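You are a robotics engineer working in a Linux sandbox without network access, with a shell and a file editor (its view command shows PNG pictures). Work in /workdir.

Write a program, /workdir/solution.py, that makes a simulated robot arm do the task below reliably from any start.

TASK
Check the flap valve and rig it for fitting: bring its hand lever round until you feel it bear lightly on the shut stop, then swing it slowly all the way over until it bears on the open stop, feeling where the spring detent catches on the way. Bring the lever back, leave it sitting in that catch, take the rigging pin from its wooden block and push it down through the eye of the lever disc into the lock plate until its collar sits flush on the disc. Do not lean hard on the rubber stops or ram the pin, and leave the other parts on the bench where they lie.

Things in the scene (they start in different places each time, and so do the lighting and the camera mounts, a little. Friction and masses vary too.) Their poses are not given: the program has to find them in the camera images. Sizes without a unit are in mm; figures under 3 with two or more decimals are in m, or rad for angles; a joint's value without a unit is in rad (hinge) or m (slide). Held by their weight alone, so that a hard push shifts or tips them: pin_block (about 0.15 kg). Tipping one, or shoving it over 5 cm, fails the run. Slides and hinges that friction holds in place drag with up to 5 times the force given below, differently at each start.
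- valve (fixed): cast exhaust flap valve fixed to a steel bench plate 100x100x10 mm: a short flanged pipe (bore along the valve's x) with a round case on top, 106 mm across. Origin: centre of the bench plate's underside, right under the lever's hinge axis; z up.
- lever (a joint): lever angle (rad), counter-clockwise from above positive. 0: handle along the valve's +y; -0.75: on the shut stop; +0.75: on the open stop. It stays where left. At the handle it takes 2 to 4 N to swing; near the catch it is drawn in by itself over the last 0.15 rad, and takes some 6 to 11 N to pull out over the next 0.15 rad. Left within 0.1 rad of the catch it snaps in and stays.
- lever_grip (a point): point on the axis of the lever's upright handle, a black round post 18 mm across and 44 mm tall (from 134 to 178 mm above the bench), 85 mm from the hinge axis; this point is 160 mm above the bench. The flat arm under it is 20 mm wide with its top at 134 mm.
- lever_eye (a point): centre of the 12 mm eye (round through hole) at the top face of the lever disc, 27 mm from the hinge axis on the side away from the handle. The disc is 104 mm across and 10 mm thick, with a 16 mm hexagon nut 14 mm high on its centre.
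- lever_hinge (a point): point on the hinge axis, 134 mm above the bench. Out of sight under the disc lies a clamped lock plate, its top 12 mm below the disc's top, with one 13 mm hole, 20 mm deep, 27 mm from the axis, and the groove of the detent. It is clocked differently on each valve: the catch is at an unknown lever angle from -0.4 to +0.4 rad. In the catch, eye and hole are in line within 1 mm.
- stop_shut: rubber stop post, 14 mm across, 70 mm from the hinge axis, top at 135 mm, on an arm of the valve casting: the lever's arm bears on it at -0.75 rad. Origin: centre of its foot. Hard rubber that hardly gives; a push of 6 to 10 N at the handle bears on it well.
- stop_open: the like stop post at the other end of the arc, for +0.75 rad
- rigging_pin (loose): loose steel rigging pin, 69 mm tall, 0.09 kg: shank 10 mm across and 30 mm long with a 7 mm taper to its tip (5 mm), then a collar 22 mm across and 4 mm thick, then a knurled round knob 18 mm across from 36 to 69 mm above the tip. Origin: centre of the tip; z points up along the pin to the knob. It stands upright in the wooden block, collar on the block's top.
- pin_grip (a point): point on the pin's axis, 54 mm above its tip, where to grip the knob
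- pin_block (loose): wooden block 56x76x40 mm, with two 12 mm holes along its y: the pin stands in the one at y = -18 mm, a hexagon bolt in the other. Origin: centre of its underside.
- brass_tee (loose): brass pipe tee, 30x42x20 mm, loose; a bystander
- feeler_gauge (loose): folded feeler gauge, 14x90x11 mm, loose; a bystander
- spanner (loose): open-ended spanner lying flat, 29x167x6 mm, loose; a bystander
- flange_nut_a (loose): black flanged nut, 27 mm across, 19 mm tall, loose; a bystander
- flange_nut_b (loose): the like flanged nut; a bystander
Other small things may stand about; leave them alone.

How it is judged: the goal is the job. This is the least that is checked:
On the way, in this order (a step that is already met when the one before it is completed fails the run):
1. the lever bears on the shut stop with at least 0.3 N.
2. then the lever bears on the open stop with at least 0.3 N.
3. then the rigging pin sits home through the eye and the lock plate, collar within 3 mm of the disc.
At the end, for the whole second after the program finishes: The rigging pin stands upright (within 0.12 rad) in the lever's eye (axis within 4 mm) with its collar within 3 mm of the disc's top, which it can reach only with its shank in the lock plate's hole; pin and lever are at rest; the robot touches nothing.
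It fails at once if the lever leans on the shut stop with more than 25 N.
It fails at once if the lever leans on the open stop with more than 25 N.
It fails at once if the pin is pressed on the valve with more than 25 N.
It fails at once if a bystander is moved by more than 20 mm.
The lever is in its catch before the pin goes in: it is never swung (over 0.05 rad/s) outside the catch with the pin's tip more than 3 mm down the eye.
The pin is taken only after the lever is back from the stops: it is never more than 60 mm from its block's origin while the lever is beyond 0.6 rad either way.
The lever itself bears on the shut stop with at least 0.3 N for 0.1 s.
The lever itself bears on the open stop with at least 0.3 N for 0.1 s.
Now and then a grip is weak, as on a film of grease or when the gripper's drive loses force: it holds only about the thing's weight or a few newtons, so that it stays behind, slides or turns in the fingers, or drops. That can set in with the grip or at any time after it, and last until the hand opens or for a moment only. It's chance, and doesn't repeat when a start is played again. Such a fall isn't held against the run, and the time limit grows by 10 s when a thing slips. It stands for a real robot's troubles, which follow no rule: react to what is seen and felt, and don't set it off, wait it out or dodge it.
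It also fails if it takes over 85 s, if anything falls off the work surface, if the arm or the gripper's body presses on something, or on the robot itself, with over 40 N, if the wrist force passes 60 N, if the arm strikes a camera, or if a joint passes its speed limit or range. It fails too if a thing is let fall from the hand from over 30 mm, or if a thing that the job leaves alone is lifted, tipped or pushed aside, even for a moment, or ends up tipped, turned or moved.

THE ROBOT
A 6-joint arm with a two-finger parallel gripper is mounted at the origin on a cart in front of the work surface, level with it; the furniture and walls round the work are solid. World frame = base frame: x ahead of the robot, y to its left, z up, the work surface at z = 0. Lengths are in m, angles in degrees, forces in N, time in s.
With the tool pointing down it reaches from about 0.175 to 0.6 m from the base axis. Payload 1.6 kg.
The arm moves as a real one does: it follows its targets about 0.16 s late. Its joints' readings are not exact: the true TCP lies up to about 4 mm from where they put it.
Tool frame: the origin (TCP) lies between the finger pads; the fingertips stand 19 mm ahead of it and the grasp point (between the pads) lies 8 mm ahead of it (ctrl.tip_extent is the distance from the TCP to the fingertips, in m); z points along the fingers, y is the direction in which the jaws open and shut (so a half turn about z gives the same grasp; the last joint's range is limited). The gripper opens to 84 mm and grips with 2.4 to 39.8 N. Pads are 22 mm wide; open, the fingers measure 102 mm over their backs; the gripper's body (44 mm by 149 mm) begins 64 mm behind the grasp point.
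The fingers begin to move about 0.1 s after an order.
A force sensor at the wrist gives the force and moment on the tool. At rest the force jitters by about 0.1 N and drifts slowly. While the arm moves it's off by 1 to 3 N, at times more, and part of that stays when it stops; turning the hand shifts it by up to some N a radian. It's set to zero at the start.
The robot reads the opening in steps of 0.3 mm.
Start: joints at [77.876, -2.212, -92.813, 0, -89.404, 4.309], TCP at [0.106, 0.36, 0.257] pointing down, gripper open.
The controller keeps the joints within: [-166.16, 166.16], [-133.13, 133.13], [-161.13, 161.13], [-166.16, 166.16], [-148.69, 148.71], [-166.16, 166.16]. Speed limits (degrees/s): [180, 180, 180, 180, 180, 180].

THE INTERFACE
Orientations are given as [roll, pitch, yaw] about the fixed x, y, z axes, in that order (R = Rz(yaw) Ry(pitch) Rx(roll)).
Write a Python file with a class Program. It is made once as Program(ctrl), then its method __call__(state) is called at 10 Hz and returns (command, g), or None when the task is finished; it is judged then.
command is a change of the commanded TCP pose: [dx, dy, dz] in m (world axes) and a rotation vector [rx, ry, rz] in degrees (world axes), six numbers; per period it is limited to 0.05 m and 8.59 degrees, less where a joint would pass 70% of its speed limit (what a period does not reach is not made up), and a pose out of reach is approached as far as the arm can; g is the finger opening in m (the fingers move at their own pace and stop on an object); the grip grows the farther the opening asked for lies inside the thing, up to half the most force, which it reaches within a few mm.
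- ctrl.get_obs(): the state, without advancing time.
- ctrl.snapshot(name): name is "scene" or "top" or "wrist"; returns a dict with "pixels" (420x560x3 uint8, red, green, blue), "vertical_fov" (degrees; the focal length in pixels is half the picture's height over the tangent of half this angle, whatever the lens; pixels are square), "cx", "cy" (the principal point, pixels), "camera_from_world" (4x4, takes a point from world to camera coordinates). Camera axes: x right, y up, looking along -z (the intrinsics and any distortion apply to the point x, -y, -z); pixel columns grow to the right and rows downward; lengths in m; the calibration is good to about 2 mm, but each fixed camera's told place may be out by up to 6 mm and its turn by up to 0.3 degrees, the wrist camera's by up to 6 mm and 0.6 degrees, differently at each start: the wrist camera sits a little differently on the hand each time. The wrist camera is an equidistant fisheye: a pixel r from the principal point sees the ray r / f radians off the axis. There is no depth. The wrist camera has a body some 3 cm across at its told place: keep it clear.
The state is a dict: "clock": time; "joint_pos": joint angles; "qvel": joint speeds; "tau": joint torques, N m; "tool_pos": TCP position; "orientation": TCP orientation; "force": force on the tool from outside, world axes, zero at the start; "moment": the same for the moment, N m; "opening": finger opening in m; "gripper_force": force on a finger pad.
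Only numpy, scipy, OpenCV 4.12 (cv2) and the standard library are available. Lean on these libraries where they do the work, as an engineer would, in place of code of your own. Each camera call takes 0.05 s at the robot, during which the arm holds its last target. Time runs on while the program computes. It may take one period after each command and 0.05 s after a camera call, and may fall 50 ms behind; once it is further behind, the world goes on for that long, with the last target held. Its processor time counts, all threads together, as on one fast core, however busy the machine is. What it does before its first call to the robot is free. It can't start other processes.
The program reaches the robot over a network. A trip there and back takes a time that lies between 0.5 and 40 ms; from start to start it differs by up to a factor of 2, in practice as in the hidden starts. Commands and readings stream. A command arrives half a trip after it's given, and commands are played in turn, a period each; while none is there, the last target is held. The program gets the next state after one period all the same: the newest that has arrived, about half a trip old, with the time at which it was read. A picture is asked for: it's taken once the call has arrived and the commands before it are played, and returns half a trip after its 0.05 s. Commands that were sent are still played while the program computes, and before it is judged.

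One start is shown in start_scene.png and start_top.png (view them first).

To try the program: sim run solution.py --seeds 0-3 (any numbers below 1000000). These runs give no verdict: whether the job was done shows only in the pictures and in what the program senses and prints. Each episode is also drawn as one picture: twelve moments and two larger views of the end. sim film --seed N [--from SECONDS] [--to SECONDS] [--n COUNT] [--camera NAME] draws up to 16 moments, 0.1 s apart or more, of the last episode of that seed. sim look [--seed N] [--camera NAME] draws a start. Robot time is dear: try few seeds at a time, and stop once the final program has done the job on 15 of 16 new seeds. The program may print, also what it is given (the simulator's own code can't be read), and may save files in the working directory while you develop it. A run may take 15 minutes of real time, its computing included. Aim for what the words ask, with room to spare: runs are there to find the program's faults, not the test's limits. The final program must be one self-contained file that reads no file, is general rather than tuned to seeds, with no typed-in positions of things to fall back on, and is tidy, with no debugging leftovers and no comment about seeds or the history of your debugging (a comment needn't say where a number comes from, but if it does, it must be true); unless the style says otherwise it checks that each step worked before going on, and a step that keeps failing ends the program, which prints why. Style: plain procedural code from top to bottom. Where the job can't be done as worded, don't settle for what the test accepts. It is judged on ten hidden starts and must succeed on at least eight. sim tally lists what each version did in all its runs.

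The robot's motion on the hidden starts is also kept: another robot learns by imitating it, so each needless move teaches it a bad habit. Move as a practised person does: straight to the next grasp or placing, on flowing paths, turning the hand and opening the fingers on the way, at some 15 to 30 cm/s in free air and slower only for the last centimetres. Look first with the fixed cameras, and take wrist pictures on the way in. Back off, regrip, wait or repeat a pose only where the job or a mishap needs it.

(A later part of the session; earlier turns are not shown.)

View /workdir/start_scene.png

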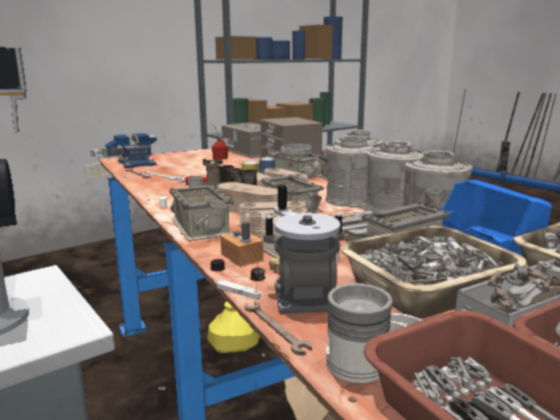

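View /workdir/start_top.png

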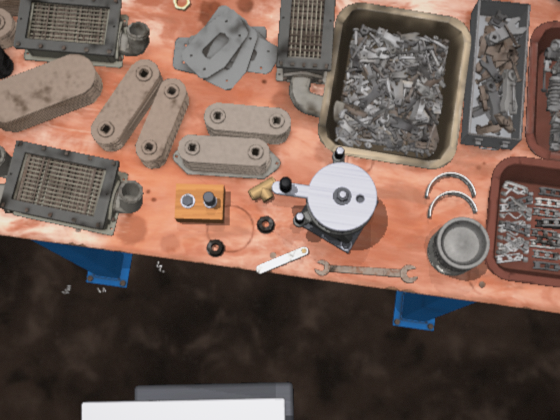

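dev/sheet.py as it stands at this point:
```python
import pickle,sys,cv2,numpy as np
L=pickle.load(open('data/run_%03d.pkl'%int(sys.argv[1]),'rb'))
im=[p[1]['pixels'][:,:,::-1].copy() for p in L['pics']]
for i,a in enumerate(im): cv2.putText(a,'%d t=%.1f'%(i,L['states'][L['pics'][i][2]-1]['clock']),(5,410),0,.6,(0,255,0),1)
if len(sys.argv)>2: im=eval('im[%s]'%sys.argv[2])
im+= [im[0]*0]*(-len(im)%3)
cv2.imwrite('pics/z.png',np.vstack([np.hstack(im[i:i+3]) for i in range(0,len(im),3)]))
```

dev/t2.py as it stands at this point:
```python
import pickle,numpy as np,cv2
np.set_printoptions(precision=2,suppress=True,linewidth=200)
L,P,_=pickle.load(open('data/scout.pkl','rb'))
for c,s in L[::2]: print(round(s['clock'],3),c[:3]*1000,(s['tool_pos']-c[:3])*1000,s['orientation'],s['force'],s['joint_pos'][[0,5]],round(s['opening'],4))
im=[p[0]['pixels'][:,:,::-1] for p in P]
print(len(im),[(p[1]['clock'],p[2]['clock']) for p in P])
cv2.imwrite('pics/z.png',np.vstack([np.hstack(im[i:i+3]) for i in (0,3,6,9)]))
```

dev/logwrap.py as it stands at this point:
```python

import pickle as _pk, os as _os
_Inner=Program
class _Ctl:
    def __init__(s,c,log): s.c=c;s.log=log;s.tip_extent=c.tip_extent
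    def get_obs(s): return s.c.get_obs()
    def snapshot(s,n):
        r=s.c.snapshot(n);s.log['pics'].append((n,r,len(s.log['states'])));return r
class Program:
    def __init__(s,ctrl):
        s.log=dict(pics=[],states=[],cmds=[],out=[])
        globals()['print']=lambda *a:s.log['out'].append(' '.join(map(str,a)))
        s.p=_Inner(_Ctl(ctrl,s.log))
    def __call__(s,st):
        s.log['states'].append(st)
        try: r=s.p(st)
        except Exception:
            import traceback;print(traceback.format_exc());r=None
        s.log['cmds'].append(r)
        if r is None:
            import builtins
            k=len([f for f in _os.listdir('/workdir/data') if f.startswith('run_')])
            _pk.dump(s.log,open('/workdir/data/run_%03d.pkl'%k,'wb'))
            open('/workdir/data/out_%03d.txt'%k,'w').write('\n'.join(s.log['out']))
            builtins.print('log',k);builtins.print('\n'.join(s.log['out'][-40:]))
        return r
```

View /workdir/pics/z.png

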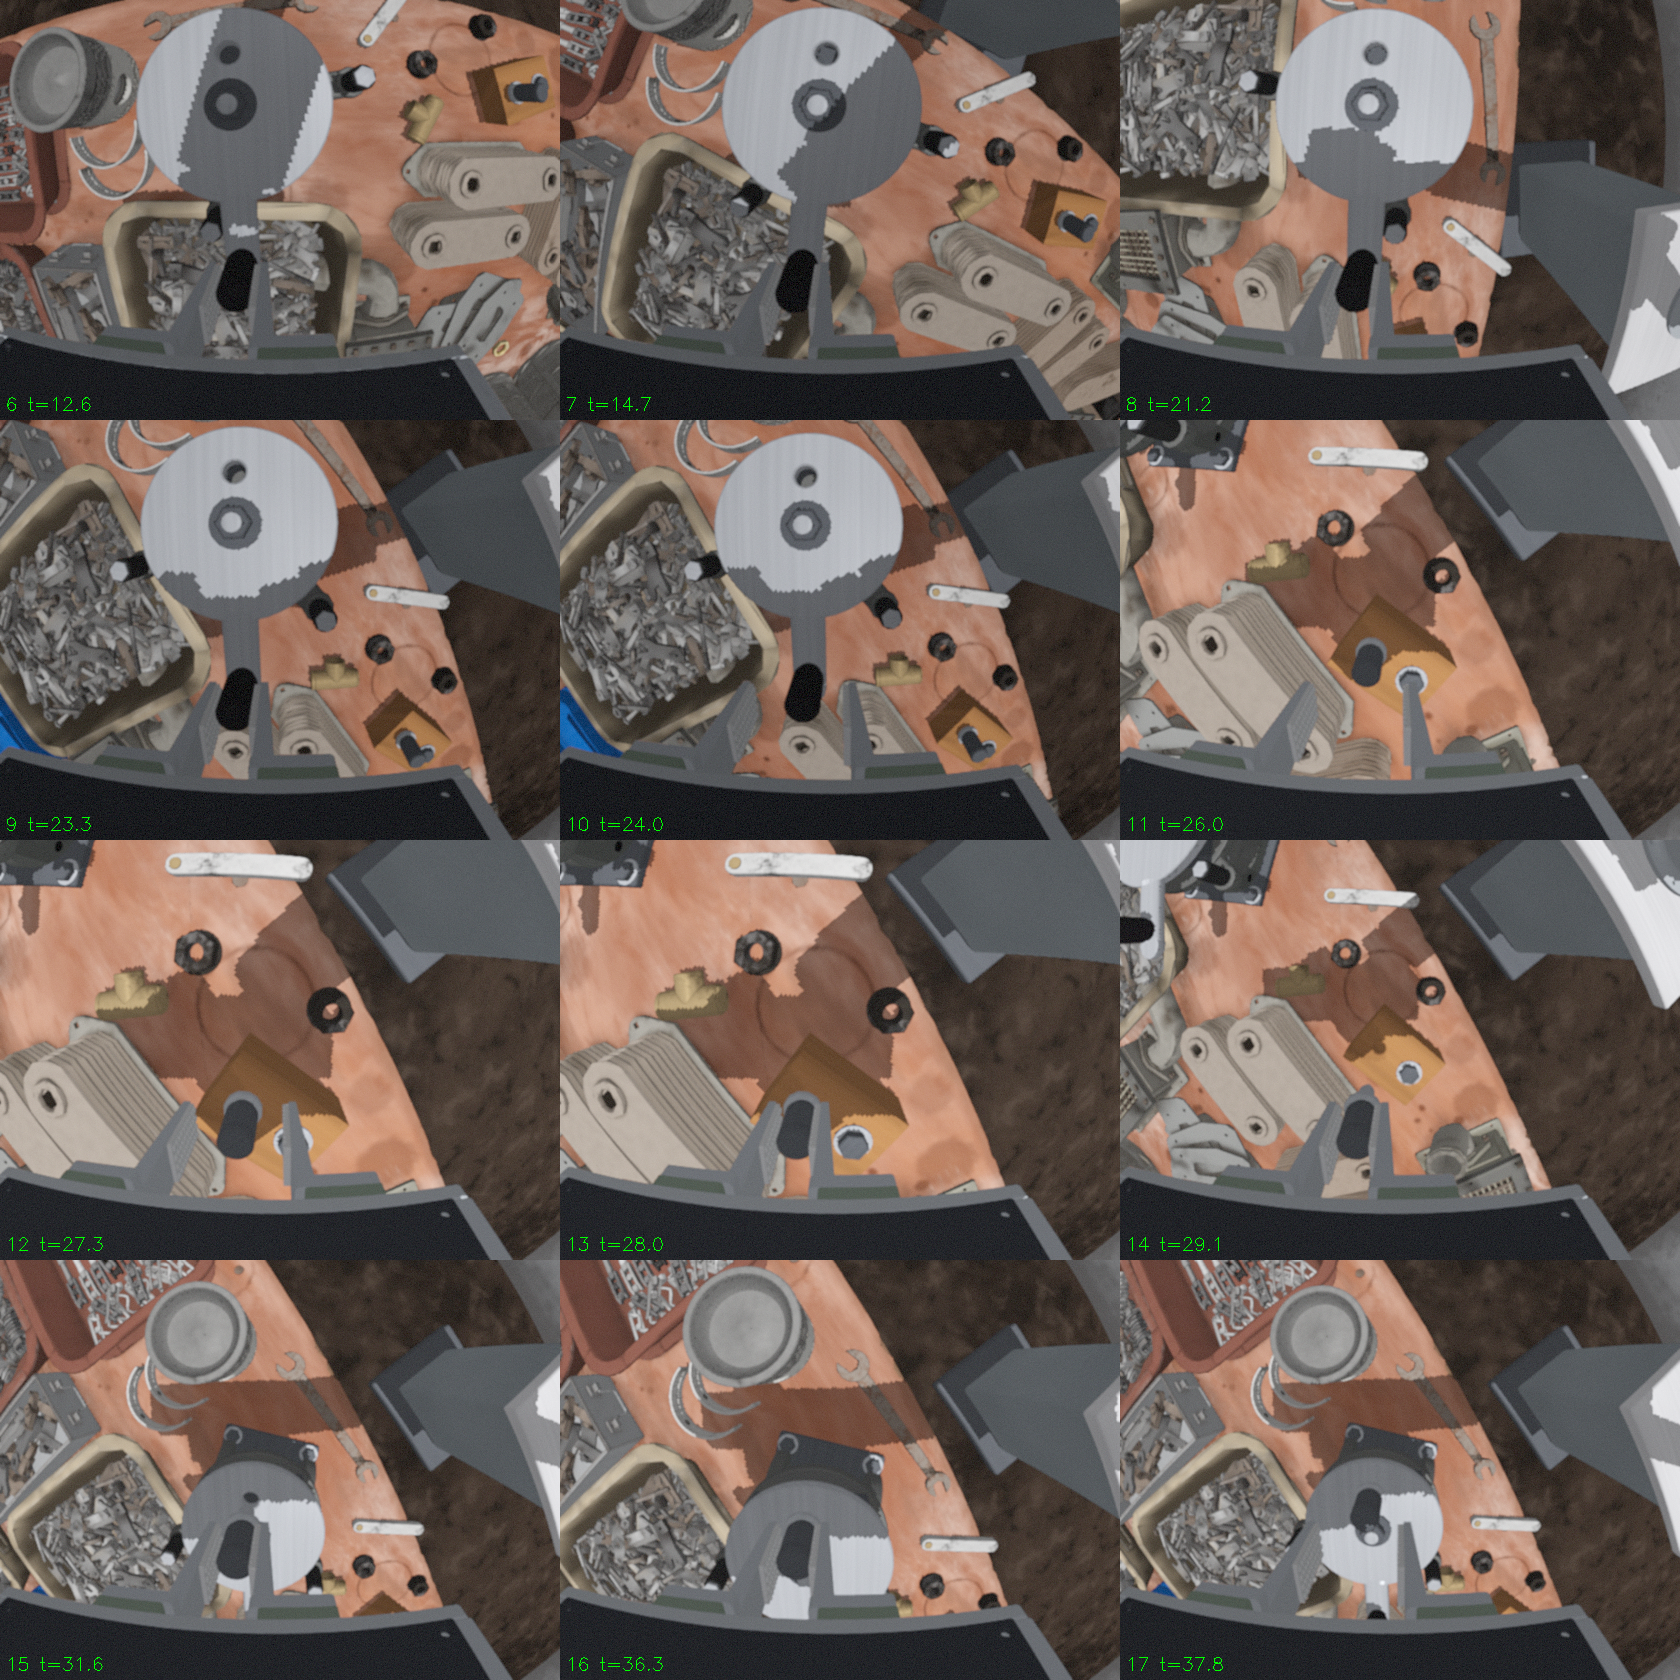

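```bash
cd /workdir; cat > dev/crop.py <<'E'
import pickle,sys,cv2,numpy as np
out=[]
for a in sys.argv[1:]:
    r,i=map(int,a.split(':'))
    p=pickle.load(open('data/run_%03d.pkl'%r,'rb'))['pics'][i][1]['pixels'][205:345,180:300,::-1]
    p=cv2.resize(np.uint8(255*(p/255.)**0.7),None,fx=3.7,fy=3.7,interpolation=cv2.INTER_CUBIC);cv2.putText(p,a,(5,20),0,.7,(0,255,0),2);out.append(p)
out+=[out[0]*0]*(-len(out)%4)
cv2.imwrite('pics/z.png',np.vstack([np.hstack(out[i:i+4]) for i in range(0,len(out),4)]))
E
python3 dev/crop.py 0:11 0:12 0:13 0:14 0:15 0:16 0:17; sim film --seed 0 --from 26 --to 38 --n 6 --camera scene
```

View /workdir/pics/z.png

```text
picture: /workdir/pics/part_0_0.png
```

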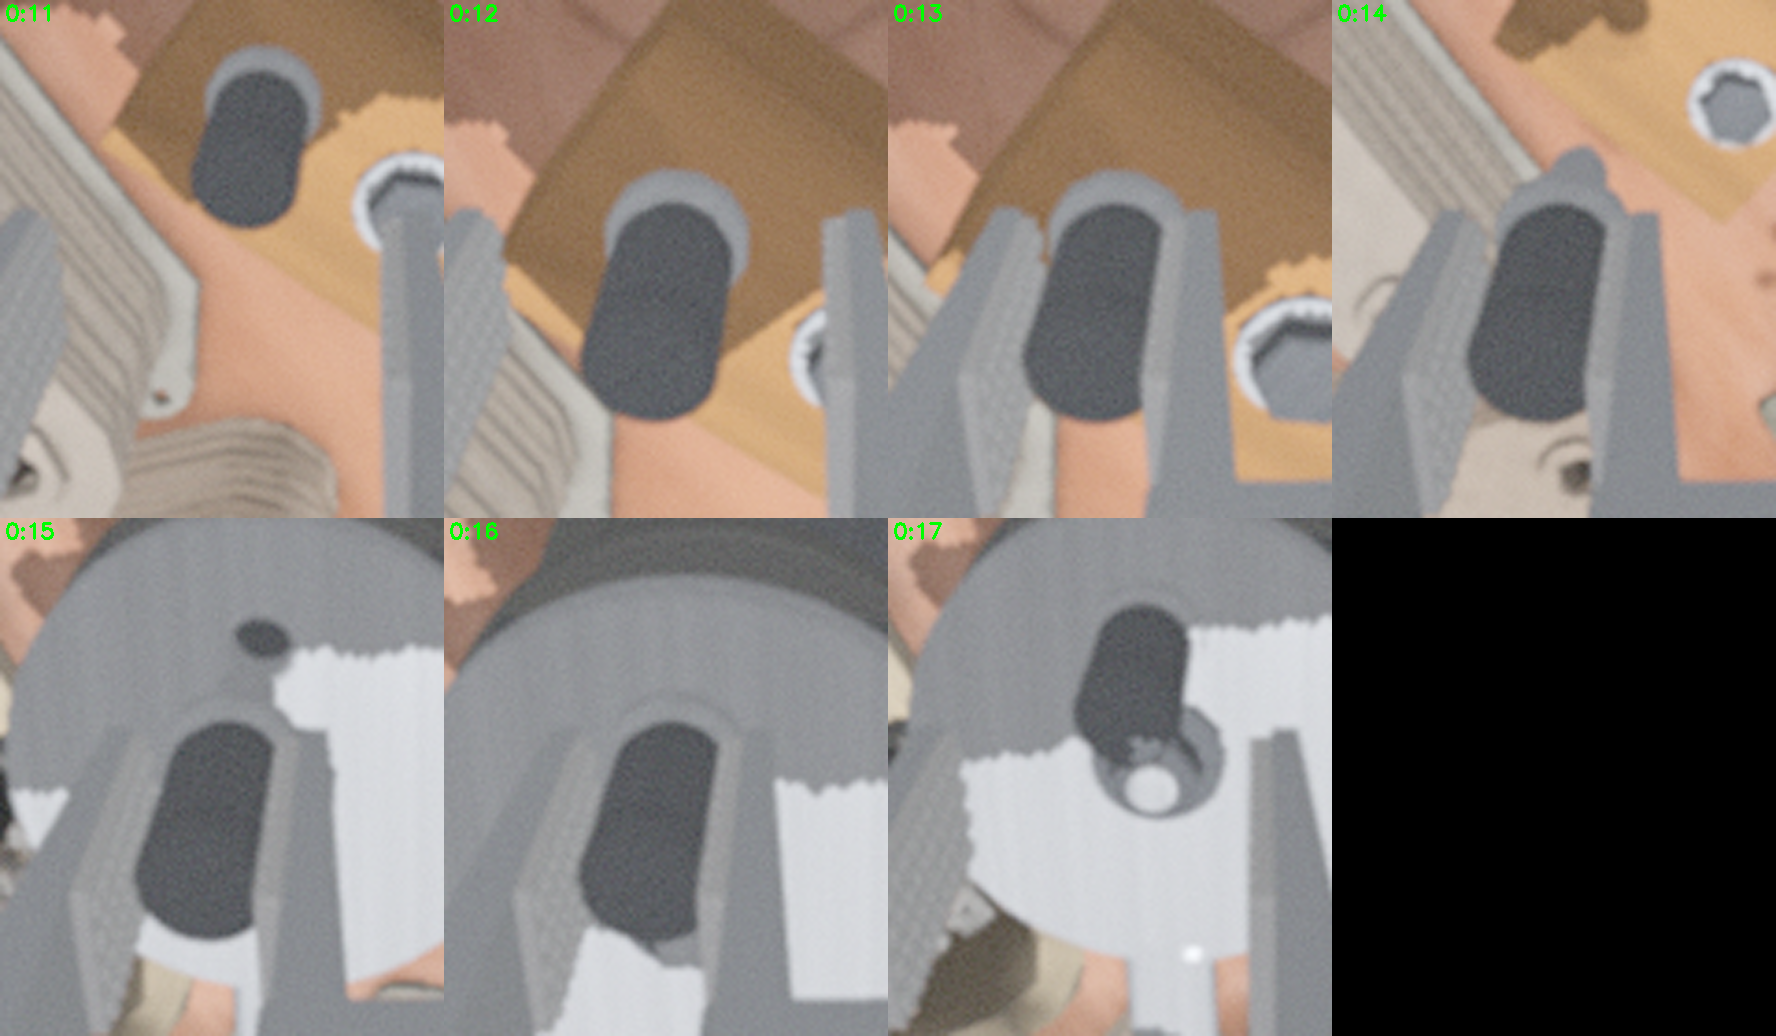

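```bash
cd /workdir; cat > solution.py <<'E'
"""Check the flap valve between its stops, leave the lever in its catch and pin it.

The top camera finds the valve and the pin. Wrist pictures of the disc, taken while the
hand turns with the lever, then calibrate the wrist camera and place the hinge to within
a millimetre or so. The stops, the catch and the pin's seat are found by feel.

The steps are generators that yield one command per period. Lengths are in m, angles in
rad. A hand pose is [x, y, z, yaw], pointing down. A bearing is a direction seen from
above, counter-clockwise from the world's x; the lever's is that of its handle.
"""
from collections import deque
from types import SimpleNamespace

import cv2
import numpy as np
from scipy.ndimage import gaussian_filter1d
from scipy.optimize import least_squares
from scipy.spatial.transform import Rotation

# Robot
PERIOD = 0.1
START_POSE = np.array([0.106, 0.360, 0.257, np.radians(77.876 - 4.309)])
GRASP_AHEAD = 0.008              # from the TCP to the grasp point
WRIST_TURN = np.radians(158)     # most that the last joint is asked for
FAST, NEAR, TURN_RATE = 0.27, 0.10, 1.3
JAWS_OPEN, JAWS_SHUT = 0.044, 0.008
TRIES = 4

# Valve
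DISC_Z, DISC_R = 0.134, 0.052
EYE_ARM, EYE_R = 0.027, 0.006
HANDLE_ARM, HANDLE_GRIP_Z, HANDLE_TOP = 0.085, 0.160, 0.178
STOP_ARM, STOP_ANGLE = 0.070, 0.75
STOP_POST_ANGLE = STOP_ANGLE + np.arcsin(0.017 / STOP_ARM)
CATCH_RANGE, CATCH_WIDTH = 0.4, 0.15
SHUT, OPEN = -1, 1

# Pin; heights along it are from its tip
SHANK, KNOB_FOOT, PIN_GRIP, KNOB_TOP = 0.030, 0.035, 0.054, 0.069
KNOB_R = 0.009                   # the lever's handle is as thick
BLOCK_TOP = 0.040
UP = np.array([0.0, 0.0, 1.0])


class Failure(Exception):
    """A step did not work, and trying again will not help."""


# ---------------------------------------------------------------- geometry

def unit(angle):
    return np.stack([np.cos(angle), np.sin(angle)], -1)


def bearing(vector, near=0.0):
    """Bearing of a vector, within half a turn of `near`."""
    return near + (np.arctan2(vector[1], vector[0]) - near + np.pi) % (2 * np.pi) - np.pi


def normalised(vectors):
    return vectors / np.linalg.norm(vectors, axis=-1, keepdims=True)


def at_height(xy, z):
    return np.concatenate([xy, np.full(xy.shape[:-1] + (1,), z)], -1)


def ring(centres, radius, z, count=36):
    """Points on a level circle round each of the centres."""
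    return at_height(centres[..., None, :] + radius * unit(np.arange(count) * 2 * np.pi / count), z)


def grid(centre, reach, spacing):
    offsets = np.arange(-reach, reach + spacing / 2, spacing)
    return centre + np.stack(np.meshgrid(offsets, offsets), -1).reshape(-1, 2)


# ---------------------------------------------------------------- cameras

def photograph(rig, name):
    """A picture with its camera's pose (x right, y down, z ahead), as told and as calibrated."""
    shot = rig.ctrl.snapshot(name)
    told = np.linalg.inv(shot["camera_from_world"]) @ np.diag([1.0, -1.0, -1.0, 1.0])
    correction = np.eye(4)
    if name == "wrist":
        correction[:3, 3] = rig.mount[:3]
        correction[:3, :3] = Rotation.from_rotvec(rig.mount[3:]).as_matrix()
    pose = told @ correction
    return SimpleNamespace(
        rgb=shot["pixels"], told=told, axes=pose[:3, :3], place=pose[:3, 3], fisheye=name == "wrist",
        focal=len(shot["pixels"]) / 2 / np.tan(np.radians(shot["vertical_fov"]) / 2),
        centre=np.array([shot["cx"], shot["cy"]]))


def project(view, points):
    local = (points - view.place) @ view.axes
    off_axis = np.hypot(local[..., 0], local[..., 1]) + 1e-12
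    scale = np.arctan2(off_axis, local[..., 2]) / off_axis if view.fisheye else 1 / local[..., 2]
    return view.centre + view.focal * local[..., :2] * scale[..., None]


def on_plane(view, pixel, z):
    """Where a pixel of a fixed camera meets the level plane at height z."""
    ray = view.axes @ np.append((pixel - view.centre) / view.focal, 1.0)
    return (view.place + ray * (z - view.place[2]) / ray[2])[:2]


def sample(view, image, points):
    """Values of an image at rows of world points."""
    return cv2.remap(image, project(view, points).astype(np.float32), None, cv2.INTER_LINEAR,
                     borderMode=cv2.BORDER_REPLICATE)


def whiteness(view):
    return view.rgb.min(axis=2).astype(np.float32)


def log_colour(view):
    """Differences in this image are contrasts, the same in light and in shadow."""
    return np.log(view.rgb.astype(np.float32) + 10)


# ---------------------------------------------------------------- top camera

def find_valve(view):
    """Hinge, the lever's bearing and the bearing midway between the stops."""
    white = whiteness(view)
    distance = np.linalg.norm(at_height(on_plane(view, view.centre, DISC_Z), DISC_Z) - view.place)
    half = int(1.25 * DISC_R * view.focal / distance)
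    radii = np.hypot(*np.mgrid[-half:half + 1, -half:half + 1]) * distance / view.focal
    disc = ((radii < DISC_R) & (radii > 0.013)).astype(np.float32)
    _, match, _, corner = cv2.minMaxLoc(cv2.matchTemplate(white, disc, cv2.TM_CCOEFF_NORMED))
    if match < 0.55:
        raise Failure("the top camera does not show the valve's disc")
    hinge = on_plane(view, np.add(corner, half), DISC_Z)

    def shade(arm, bearings, radius, z):
        return sample(view, white, ring(hinge + arm * unit(bearings), radius, z, 12)).mean(axis=1)

    # A bright arm with a black handle on it, and a dark eye opposite.
    bearings = np.arange(-np.pi, np.pi, 0.01)
    score = (shade(0.062, bearings, 0.007, DISC_Z) - shade(-EYE_ARM, bearings, 0.004, DISC_Z)
             - shade(HANDLE_ARM, bearings, 0.006, HANDLE_TOP - 0.005))
    lever = bearings[np.argmax(gaussian_filter1d(score, 3, mode="wrap"))]

    # Each stop is a bright bolt head on a black post.
    middles = lever + np.arange(-STOP_ANGLE, STOP_ANGLE, 0.005)
    score = sum(shade(STOP_ARM, middles + side * STOP_POST_ANGLE, 0.003, DISC_Z + 0.005)
                - shade(STOP_ARM, middles + side * STOP_POST_ANGLE, 0.008, DISC_Z - 0.004)
                for side in (SHUT, OPEN))
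    return SimpleNamespace(hinge=hinge, z=DISC_Z, lever=lever, middle=middles[np.argmax(score)], sightings=[])


def find_pin(view):
    """The pin is the one of the two grey things on the wooden block that has no bright washer."""
    hsv = cv2.cvtColor(cv2.GaussianBlur(view.rgb, (3, 3), 0), cv2.COLOR_RGB2HSV)
    wood = cv2.inRange(hsv, (11, 130, 50), (21, 255, 255))
    outlines, _ = cv2.findContours(wood, cv2.RETR_EXTERNAL, cv2.CHAIN_APPROX_SIMPLE)
    if not outlines:
        raise Failure("the top camera does not show the wooden block")
    block = cv2.fillConvexPoly(np.zeros_like(wood), cv2.convexHull(max(outlines, key=cv2.contourArea)), 255)
    grey = cv2.morphologyEx(block & cv2.inRange(hsv[..., 1], 0, 90), cv2.MORPH_OPEN, np.ones((5, 5)))
    count, _, stats, centroids = cv2.connectedComponentsWithStats(grey)
    if count < 3:
        raise Failure("the top camera does not show the pin and the bolt in the block")
    spots = centroids[1 + np.argsort(stats[1:, cv2.CC_STAT_AREA])[-2:]]
    feet = np.array([on_plane(view, spot, BLOCK_TOP) for spot in spots])
    washer = np.percentile(sample(view, whiteness(view), ring(feet, 0.010, BLOCK_TOP)), 25, axis=1)
    return on_plane(view, spots[np.argmin(washer)], BLOCK_TOP + 0.015)


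# ---------------------------------------------------------------- wrist camera

def find_circle(view, candidates, radius, z, band):
    """Centre and radius of the level circle near one of the candidate centres, or None."""
    logs, colour = log_colour(view), view.rgb.astype(np.float32)
    inside, outside = (sample(view, logs, ring(candidates, radius + s * band, z)) for s in (-0.7, 0.7))
    contrast = np.minimum(np.linalg.norm(inside - outside, axis=-1), 0.35).mean(axis=1)
    circle = np.append(candidates[np.argmax(contrast)], radius)
    spokes = unit(np.linspace(0, 2 * np.pi, 72, endpoint=False))
    for reach in (band, band / 2):
        radii = circle[2] + np.linspace(-reach, reach, 41)
        profiles = sample(view, colour, at_height(circle[:2] + spokes[:, None] * radii[:, None], z))
        slopes = gaussian_filter1d(profiles, 0.0005 / (radii[1] - radii[0]), axis=1, order=1, mode="nearest")
        edge = circle[:2] + spokes * radii[np.linalg.norm(slopes, axis=-1).argmax(axis=1), None]
        fit = least_squares(lambda c: 1e3 * (np.linalg.norm(edge - c[:2], axis=1) - c[2]), circle,
                            loss="cauchy", f_scale=0.3, x_scale=1e-3, max_nfev=20)
        circle = fit.x
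    if np.mean(np.abs(fit.fun) < 0.5) < 0.55 or abs(circle[2] - radius) > 0.0005 + 0.06 * radius:
        return None
    return circle[:2], circle[2]


def calibrate(rig, valve):
    """Fit the wrist camera's mounting error and the disc's centre to all sightings of the disc."""
    weights = 1 / np.array([0.003] * 3 + [0.006] * 3 + [1.0, 1.0, 0.002])
    rows, values = [np.diag(weights)], [weights * np.r_[np.zeros(6), valve.hinge, DISC_Z]]
    for told, centre in valve.sightings:
        axes = told[:3, :3]
        rows.append(np.c_[axes, axes @ np.cross(np.eye(3), centre).T, -np.eye(3)] / 0.0005)
        values.append(-(told[:3, 3] + axes @ centre) / 0.0005)
    best = np.linalg.lstsq(np.vstack(rows), np.concatenate(values), rcond=None)[0]
    rig.mount, valve.hinge, valve.z = best[:6], best[6:8], best[8]


def sight_disc(rig, valve, reach=0.006):
    """Refine the hinge and read the lever's bearing from a wrist picture; True if it showed both."""
    view = photograph(rig, "wrist")
    disc = find_circle(view, grid(valve.hinge, reach, 0.002), DISC_R, valve.z, 0.004)
    if disc is None:
        return False
    centre, scale = disc[0], disc[1] / DISC_R
    valve.sightings.append((view.told, (at_height(centre, valve.z) - view.place) @ view.axes / scale))
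    places = centre - EYE_ARM * scale * unit(valve.lever + np.arange(-0.4, 0.4, 0.02))
    eye = find_circle(view, places, EYE_R * scale, valve.z, 0.0018)
    calibrate(rig, valve)
    if eye is not None:
        valve.lever = bearing(centre - eye[0], valve.lever)
    return eye is not None


def match_knob(view, tips):
    """Of the candidate tip positions of the upright pin, the one that fits the dark knob, or None."""
    logs = log_colour(view)
    image = 2 * logs[..., 0] - logs[..., 2]          # wood and bare steel are both lighter than the knob
    away = bearing(tips.mean(axis=0) - view.place)
    arc, side = np.linspace(-1.2, 1.2, 11), np.linspace(KNOB_FOOT, KNOB_TOP, 4)
    normals = at_height(unit(away + np.r_[arc, arc + np.pi, [np.pi / 2] * 4, [-np.pi / 2] * 4]), 0.0)
    on_axis = tips[:, None] + np.r_[[KNOB_TOP] * 11, [KNOB_FOOT] * 11, side, side][:, None] * UP
    inside, outside = (sample(view, image, on_axis + normals * (KNOB_R + s)) for s in (-0.001, 0.001))
    score = np.clip(outside - inside, -0.1, 0.3).mean(axis=1)
    print("DEV knob", score.max(), tips[np.argmax(score)])
    if score.max() < 0.13:
        return None
    return tips[score > 0.95 * score.max()].mean(axis=0)


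def measure_slip(rig, view):
    """How far the pin has slid down from where it was gripped, or None if it is not in the hand."""
    held = view.place + view.axes @ rig.tip_in_camera
    tip = match_knob(view, held - np.arange(-0.010, 0.026, 0.0005)[:, None] * UP)
    return None if tip is None else held[2] - tip[2]


# ---------------------------------------------------------------- motion

def step(rig, pose):
    change = pose - rig.pose
    rig.pose = np.array(pose)
    rig.state = yield np.r_[change[:3], 0.0, 0.0, np.degrees(change[3])], rig.jaws


def hold(rig, seconds):
    for _ in range(round(seconds / PERIOD)):
        yield from step(rig, rig.pose)


def glide(rig, xy, z, yaw, speed, stop=False, carrying=False):
    """Go to or through a waypoint; a running mean rounds the corners and eases starts and stops.

    When carrying, break off and return False if the fingers lose what they hold.
    """
    if not rig.trail:
        rig.trail.extend([rig.pose] * rig.trail.maxlen)
    start = rig.trail[-1]
    leg = np.r_[xy, z, yaw] - start
    count = max(1, round(max(np.linalg.norm(leg[:3]) / speed, abs(leg[3]) / TURN_RATE) / PERIOD))
    for i in range(1, count + (rig.trail.maxlen if stop else 1)):
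        rig.trail.append(start + leg * min(i / count, 1.0))
        yield from step(rig, np.mean(rig.trail, axis=0))
        if carrying and not holding(rig):
            rig.trail.clear()
            return False
    if stop:
        rig.trail.clear()
    return True


def holding(rig):
    return abs(rig.state["opening"] - 2 * KNOB_R) < 0.004


def close_jaws(rig):
    """Close on the handle or the knob; True if it is between the pads."""
    rig.jaws = JAWS_SHUT
    for _ in range(12):
        before = rig.state["opening"]
        yield from step(rig, rig.pose)
        if holding(rig) and (rig.state["gripper_force"] > 10 or abs(rig.state["opening"] - before) < 0.0005):
            return True
    return False


def open_jaws(rig):
    """Let go, easing the command back to where the hand is so that it does not spring away."""
    rig.jaws = JAWS_OPEN
    yield from step(rig, np.r_[rig.state["tool_pos"], rig.pose[3]])
    for _ in range(10):
        if rig.state["opening"] > 2 * KNOB_R + 0.008:
            return
        yield from step(rig, rig.pose)
    raise Failure("the fingers do not open")


def reachable_yaw(xy, yaw):
    """The nearest yaw that the last joint allows at this place."""
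    return np.clip(yaw, bearing(xy) - WRIST_TURN, bearing(xy) + WRIST_TURN)


# ---------------------------------------------------------------- lever

def over_handle(valve, z):
    """Waypoint with the jaws across the lever's arm and the wrist camera above the hinge."""
    shut = valve.middle - STOP_ANGLE - 0.1
    skew = reachable_yaw(valve.hinge + HANDLE_ARM * unit(shut), shut - np.pi) - (shut - np.pi)
    return valve.hinge + HANDLE_ARM * unit(valve.lever), z + valve.z - DISC_Z, valve.lever - np.pi + skew


def grip_handle(rig, valve):
    """Come down on the handle from above it, with a wrist picture on the way."""
    for _ in range(TRIES):
        yield from glide(rig, *over_handle(valve, HANDLE_TOP + 0.047), NEAR)
        if sight_disc(rig, valve, reach=0.022):
            yield from glide(rig, *over_handle(valve, HANDLE_TOP + 0.027), NEAR)
            yield from glide(rig, *over_handle(valve, HANDLE_GRIP_Z + GRASP_AHEAD), NEAR, stop=True)
            if (yield from close_jaws(rig)):
                return
            yield from open_jaws(rig)
        yield from glide(rig, *over_handle(valve, HANDLE_TOP + 0.060), NEAR)
    raise Failure("could not get hold of the lever's handle")


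def turn_lever(rig, valve, rate):
    """Turn the hand about the hinge for one period; return the force resisting a counter-clockwise turn."""
    if not holding(rig):
        rig.regrips += 1
        if rig.regrips > TRIES:
            raise Failure("the handle keeps slipping from the fingers")
        print("the handle slipped; gripping it again")
        yield from open_jaws(rig)
        yield from grip_handle(rig, valve)
    arm = rig.pose[:2] - valve.hinge
    xy = valve.hinge + np.linalg.norm(arm) * unit(bearing(arm) + rate * PERIOD)
    yield from step(rig, np.r_[xy, rig.pose[2], rig.pose[3] + rate * PERIOD])
    valve.lever = bearing(rig.state["tool_pos"][:2] - valve.hinge, valve.lever)
    print("DEV sw %.2f cmd %.3f a %.3f drag %.1f fr %.1f fz %.1f op %.1f gf %.1f" % (rig.state["clock"], bearing(xy - valve.hinge) - valve.middle, valve.lever - valve.middle, -rig.state["force"][:2] @ unit(valve.lever + np.pi / 2), rig.state["force"][:2] @ unit(valve.lever), rig.state["force"][2], rig.state["opening"] * 1e3, rig.state["gripper_force"]))
    return -rig.state["force"][:2] @ unit(valve.lever + np.pi / 2)


def swing_to_stop(rig, valve, side, top_rate):
    """Swing until the lever bears on a stop; return the (bearing, drag) pairs felt on the way.

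    The force reading shifts as the hand turns, so the push on the stop is taken as the rise
    over the drag of the last stretch of free swinging.
    """
    name = "open" if side == OPEN else "shut"
    felt, bearings, rate, sighted = [], deque([valve.lever] * 3, maxlen=3), 0.0, valve.lever
    free_drag = deque([4.0 - side * rig.state["force"][:2] @ unit(valve.lever + np.pi / 2)], maxlen=6)
    while True:
        to_go = STOP_ANGLE - side * (valve.lever - valve.middle)
        rate = min(rate + 0.15, top_rate, max(2 * to_go, 0.09))
        drag = side * (yield from turn_lever(rig, valve, side * rate))
        bearings.append(valve.lever)
        moving = side * (bearings[-1] - bearings[0]) > 0.5 * rate * 2 * PERIOD
        push = drag - np.median(free_drag)
        if moving:
            free_drag.append(drag)
            felt.append((valve.lever, drag))
        elif to_go < 0.1 and push > 3.5:
            yield from hold(rig, 0.2)
            print(f"the lever bears on the {name} stop ({push:.1f} N over its drag)")
            return np.array(felt)
        if push > 18 or to_go < -0.15:
            raise Failure(f"the lever does not come up against the {name} stop where it stands")
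        if abs(valve.lever - sighted) > (0.2 if side == SHUT else 1.3) and to_go > 0.1:
            sighted = valve.lever
            sight_disc(rig, valve)


def locate_catch(valve, felt):
    """Bearing at which the drag of the opening swing dips and then rises, over a slow trend."""
    angles, drag = felt[np.abs(felt[:, 0] - valve.middle) < STOP_ANGLE - 0.06].T
    fits = []
    for catch in valve.middle + np.arange(-CATCH_RANGE - 0.05, CATCH_RANGE + 0.05, 0.005):
        wave = np.sin(np.pi * np.clip((angles - catch) / CATCH_WIDTH, -1, 1))
        terms = np.c_[np.where(wave > 0, wave, 0.5 * wave), np.vander(angles - valve.middle, 3)]
        factors = np.linalg.lstsq(terms, drag, rcond=None)[0]
        if factors[0] > 1.5:
            fits.append((np.std(terms @ factors - drag), catch, factors[0]))
    if not fits:
        raise Failure("no detent was felt between the stops")
    print("DEV catch", min(fits), min(fits)[1] - valve.middle)
    return min(fits)[1]


def leave_in_catch(rig, valve, catch):
    """Swing to the catch, let go, and see on the way up that the lever has stayed there."""
    for _ in range(TRIES):
        side, rate = np.sign(catch - valve.lever), 0.0
        deadline = rig.state["clock"] + 12
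        while side * (catch - valve.lever) > 0.02:
            if rig.state["clock"] > deadline:
                raise Failure("the lever does not swing back to the catch")
            rate = min(rate + 0.2, 0.55, max(2.5 * abs(catch - valve.lever), 0.1))
            yield from turn_lever(rig, valve, side * rate)
        yield from open_jaws(rig)
        yield from glide(rig, *over_handle(valve, HANDLE_TOP + 0.045), 0.15)
        if sight_disc(rig, valve) and abs(valve.lever - catch) < 0.1:
            print(f"the lever sits in its catch at {valve.lever - valve.middle:+.2f} rad")
            return
        yield from grip_handle(rig, valve)
    raise Failure("the lever does not stay in its catch")


def check_valve(rig, valve):
    yield from glide(rig, *over_handle(valve, HANDLE_TOP + 0.065), FAST)
    yield from grip_handle(rig, valve)
    yield from swing_to_stop(rig, valve, SHUT, 0.45)
    shut = valve.lever
    felt = yield from swing_to_stop(rig, valve, OPEN, 0.3)
    print("DEV travel", valve.lever - shut, (valve.lever + shut) / 2 - valve.middle)
    if abs(valve.lever - shut - 2 * STOP_ANGLE) > 0.12:
        raise Failure(f"the lever travels {valve.lever - shut:.2f} rad from stop to stop")
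    valve.middle = (valve.lever + shut) / 2
    yield from leave_in_catch(rig, valve, locate_catch(valve, felt))


# ---------------------------------------------------------------- pin

def take_pin(rig, valve, pin, yaw):
    """Come down on the pin in its block and draw it; True if it comes up firmly in the hand."""
    tip_z = BLOCK_TOP - SHANK + valve.z - DISC_Z
    grip_z = tip_z + PIN_GRIP + GRASP_AHEAD
    yield from glide(rig, pin, grip_z + 0.055, yaw, 0.2)
    yield from glide(rig, pin, grip_z + 0.045, yaw, NEAR)
    view = photograph(rig, "wrist")
    tip = match_knob(view, at_height(grid(pin, 0.012, 0.001), tip_z))
    if tip is None:
        raise Failure("the pin does not stand in its block")
    pin[:] = match_knob(view, at_height(grid(tip[:2], 0.0015, 0.00025), tip_z))[:2]
    yield from glide(rig, pin, grip_z + 0.032, yaw, NEAR)
    yield from glide(rig, pin, grip_z, yaw, NEAR, stop=True)
    if not (yield from close_jaws(rig)):
        return False
    view = photograph(rig, "wrist")
    rig.tip_in_camera = (np.r_[pin, tip_z] - view.place) @ view.axes
    print("DEV grip", rig.state["tool_pos"] - np.r_[pin, grip_z], rig.state["force"], measure_slip(rig, view))
    if not (yield from glide(rig, pin, grip_z + 0.050, yaw, NEAR, carrying=True)):
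        return False
    slip = measure_slip(rig, photograph(rig, "wrist"))
    print("DEV slip", slip, rig.state["tool_pos"][2] - grip_z)
    if slip is None or slip > 0.004:
        yield from glide(rig, pin, grip_z + (slip or 0.0), yaw, NEAR, stop=True)
        return False
    return True


def press_down(rig, seat_z):
    """Lower the pin until it meets something, or is well past its seat; return the TCP's height."""
    rest = rig.state["force"][2]
    while rig.pose[2] > seat_z - 0.015 and holding(rig):
        speed = 0.018 if rig.pose[2] > seat_z + 0.002 else 0.008
        yield from step(rig, rig.pose - [0, 0, speed * PERIOD, 0])
        print("DEV in", rig.pose[2] - seat_z, rig.state["tool_pos"][2] - seat_z, rig.state["force"])
        if rig.state["force"][2] - rest > 4:
            yield from hold(rig, 0.2)
            if rig.state["tool_pos"][2] - rig.pose[2] > 0.001:
                break
    return rig.state["tool_pos"][2]


def fit_pin(rig, valve, pin, yaw):
    """Carry the pin over the handle to the eye and push it home; False if it is lost on the way."""
    eye = valve.hinge - EYE_ARM * unit(valve.lever)
    seat_z = valve.z - SHANK + PIN_GRIP + GRASP_AHEAD
    carry_z = HANDLE_TOP + 0.025 + PIN_GRIP + GRASP_AHEAD
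    eye_yaw = reachable_yaw(eye, valve.lever - np.pi)
    for waypoint in ((pin + 0.2 * (eye - pin), carry_z, yaw, FAST), (eye, carry_z, eye_yaw, FAST),
                     (eye, carry_z - 0.025, eye_yaw, NEAR)):
        if not (yield from glide(rig, *waypoint, carrying=True)):
            return False
    view = photograph(rig, "wrist")
    seen = find_circle(view, grid(eye, 0.003, 0.001), EYE_R, valve.z, 0.0018)
    slip = measure_slip(rig, view)
    print("DEV eye", eye, seen, slip)
    if seen is not None:
        eye = seen[0]
    seat_z += slip or 0.0
    for offset in [np.zeros(2), *(0.003 * unit(np.arange(4) * np.pi / 2))]:
        if not (yield from glide(rig, eye + offset, seat_z + SHANK + 0.005, eye_yaw, NEAR, stop=True, carrying=True)):
            return False
        proud = (yield from press_down(rig, seat_z)) - seat_z
        print("DEV proud", proud)
        if proud < 0.003:
            yield from open_jaws(rig)
            yield from glide(rig, eye, seat_z + 0.060, eye_yaw, 0.15, stop=True)
            tip = match_knob(photograph(rig, "wrist"), np.r_[eye, valve.z - SHANK] + np.arange(-0.01, 0.03, 0.0005)[:, None] * UP)
            print("DEV final", None if tip is None else tip[2] - valve.z + SHANK)
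            return True
        yield from glide(rig, eye + offset, seat_z + SHANK + 0.005, eye_yaw, NEAR)
    raise Failure("the pin does not go down through the eye and the lock plate")


def rig_valve(rig, valve, pin):
    yaw = reachable_yaw(pin, valve.lever - np.pi)
    yield from glide(rig, pin, HANDLE_TOP + 0.02, yaw, FAST)
    for _ in range(TRIES):
        if (yield from take_pin(rig, valve, pin, yaw)) and (yield from fit_pin(rig, valve, pin, yaw)):
            print("the pin is home")
            return
        print("the pin slipped")
        yield from open_jaws(rig)
        yield from hold(rig, 0.5)
        photograph(rig, "wrist"), photograph(rig, "top")
    raise Failure("the pin keeps slipping from the fingers")


# ---------------------------------------------------------------- the job

def job(ctrl):
    rig = SimpleNamespace(ctrl=ctrl, state=ctrl.get_obs(), pose=START_POSE, jaws=JAWS_OPEN,
                          trail=deque(maxlen=4), mount=np.zeros(6), regrips=0, tip_in_camera=None)
    view = photograph(rig, "top")
    valve = find_valve(view)
    pin_from_hinge = find_pin(view) - valve.hinge
    yield from check_valve(rig, valve)
    print("DEV cal", rig.mount * 1e3, valve.hinge, valve.z, len(valve.sightings), valve.hinge + pin_from_hinge)
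    yield from rig_valve(rig, valve, valve.hinge + pin_from_hinge)


class Program:
    def __init__(self, ctrl):
        self.steps = job(ctrl)
        self.started = False

    def __call__(self, state):
        try:
            command = self.steps.send(state if self.started else None)
        except StopIteration:
            return None
        except Failure as reason:
            print(f"stopped: {reason}")
            return None
        self.started = True
        return command
E
sed -i 's/\[-40:\]))/[-400:] if 0 else [l for l in s.log["out"] if not l.startswith(("DEV sw","DEV in"))]))/; s/^_Inner=Program/_Inner=Program\nnp.set_printoptions(precision=4,suppress=True,linewidth=200)/' dev/logwrap.py
cat > dev/go.sh <<'E'
cd /workdir; cat solution.py $2 dev/logwrap.py > dev/logged.py; sim run dev/logged.py --seeds $1
E
bash dev/go.sh 1-3
```

```text
seed 1: ran (26.33 s)
  peaks (forces smoothed over 0.04 s; joint_speed as a share of its limit): {'wrist_N': 16.43, 'joint_speed': 0.3}
  printed:
    log 1
    the lever bears on the shut stop (3.9 N over its drag)
    the lever bears on the open stop (4.1 N over its drag)
    DEV travel 1.5060638510076871 0.0032969027468034984
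    DEV catch (np.float64(0.8370939792362991), np.float64(0.9867042491569233), np.float64(4.754991790923638)) -0.11499999999999977
    the lever sits in its catch at -0.13 rad
    DEV cal [ 3.644  -2.0709 -2.7198  1.1904  2.4094  0.7382] [ 0.4427 -0.2389] 0.13308367343331903 5 [ 0.4521 -0.0577]
    DEV knob 0.29470268 [ 0.4531 -0.0567  0.0091]
    DEV knob 0.29809725 [ 0.4528 -0.0562  0.0091]
    DEV knob 0.1818321 [ 0.4528 -0.0564  0.0096]
    DEV grip [ 0.0002 -0.0001  0.0007] [-2.3469  4.6706  0.3996] -0.0004999999999999918
    DEV knob 0.15935254 [ 0.4493 -0.0564  0.0266]
    DEV slip -0.0004999999999999935 0.01582479329802712
    DEV knob 0.13644633 [ 0.4308 -0.229   0.2043]
    DEV eye [ 0.4275 -0.2612] (array([ 0.4271, -0.2603]), np.float64(0.0058072202971164045)) -0.0002500000000000002
    DEV proud 0.000671068266269198
    DEV knob 0.24912499 [ 0.4271 -0.2603  0.1051]
    DEV final 0.0020000000000000157
    the pin is home
seed 2: ran (23.76 s)
  peaks (forces smoothed over 0.04 s; joint_speed as a share of its limit): {'wrist_N': 25.37, 'joint_speed': 0.31}
  printed:
    log 3
    the lever bears on the shut stop (3.7 N over its drag)
    the lever bears on the open stop (4.2 N over its drag)
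    DEV travel 1.5128919656050828 -0.0018033894878829448
    DEV catch (np.float64(0.7819241146888513), np.float64(0.7366039569222376), np.float64(3.6167465325092247)) 0.06500000000000039
    the lever sits in its catch at +0.00 rad
    DEV cal [-1.7169 -3.5614 -3.8824 -0.1483 -2.2965 -0.9124] [ 0.4405 -0.2908] 0.13274339786947478 7 [ 0.4395 -0.0752]
    DEV knob 0.29944518 [ 0.4395 -0.0752  0.0087]
    DEV knob 0.30000004 [ 0.44   -0.0754  0.0087]
    DEV knob 0.14870998 [ 0.4397 -0.0751  0.0007]
    DEV grip [ 0.0002 -0.0003  0.0008] [-1.4488  1.4435  0.2336] 0.0077500000000000156
    DEV knob 0.12313249 [ 0.4361 -0.0748  0.0078]
    DEV slip None 0.015907015947806163
    the pin slipped
    DEV knob 0.07701207 [ 0.4387 -0.0771  0.0087]
    stopped: the pin does not stand in its block
seed 3: ran (27.76 s)
  peaks (forces smoothed over 0.04 s; joint_speed as a share of its limit): {'wrist_N': 14.67, 'joint_speed': 0.3}
  printed:
    log 2
    the lever bears on the shut stop (3.7 N over its drag)
    the lever bears on the open stop (4.3 N over its drag)
    DEV travel 1.5047407563647504 -0.010729191707068986
    DEV catch (np.float64(0.8465836469352731), np.float64(0.6176781547030537), np.float64(4.114180810674029)) -0.29499999999999993
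    the lever sits in its catch at -0.32 rad
    DEV cal [-0.1104 -0.1232 -1.2524 -0.3944  0.8259  0.2272] [ 0.4382 -0.2957] 0.1334658983308754 5 [ 0.4419 -0.069 ]
    DEV knob 0.28447896 [ 0.4439 -0.07    0.0095]
    DEV knob 0.30000004 [ 0.4436 -0.0696  0.0095]
    DEV knob 0.18064299 [ 0.4435 -0.0692  0.01  ]
    DEV grip [ 0.0002 -0.0003  0.0007] [-1.3557 -0.5521  0.1175] -0.00024999999999999155
    DEV knob 0.1693349 [ 0.44   -0.0688  0.0269]
    DEV slip -0.0002499999999999933 0.015839090472907366
    DEV knob 0.15408896 [ 0.4175 -0.2795  0.2049]
    DEV eye [ 0.4157 -0.3107] None -0.0025000000000000022
    DEV proud 0.0028893168981367623
    DEV knob 0.23153071 [ 0.4157 -0.3107  0.1055]
    DEV final 0.0030000000000000165
    the pin is home
seed 1 drawn, picture: /workdir/pics/film_13_1.png
seed 2 drawn, picture: /workdir/pics/film_13_2.png
seed 3 drawn, picture: /workdir/pics/film_13_3.png
3 run
```

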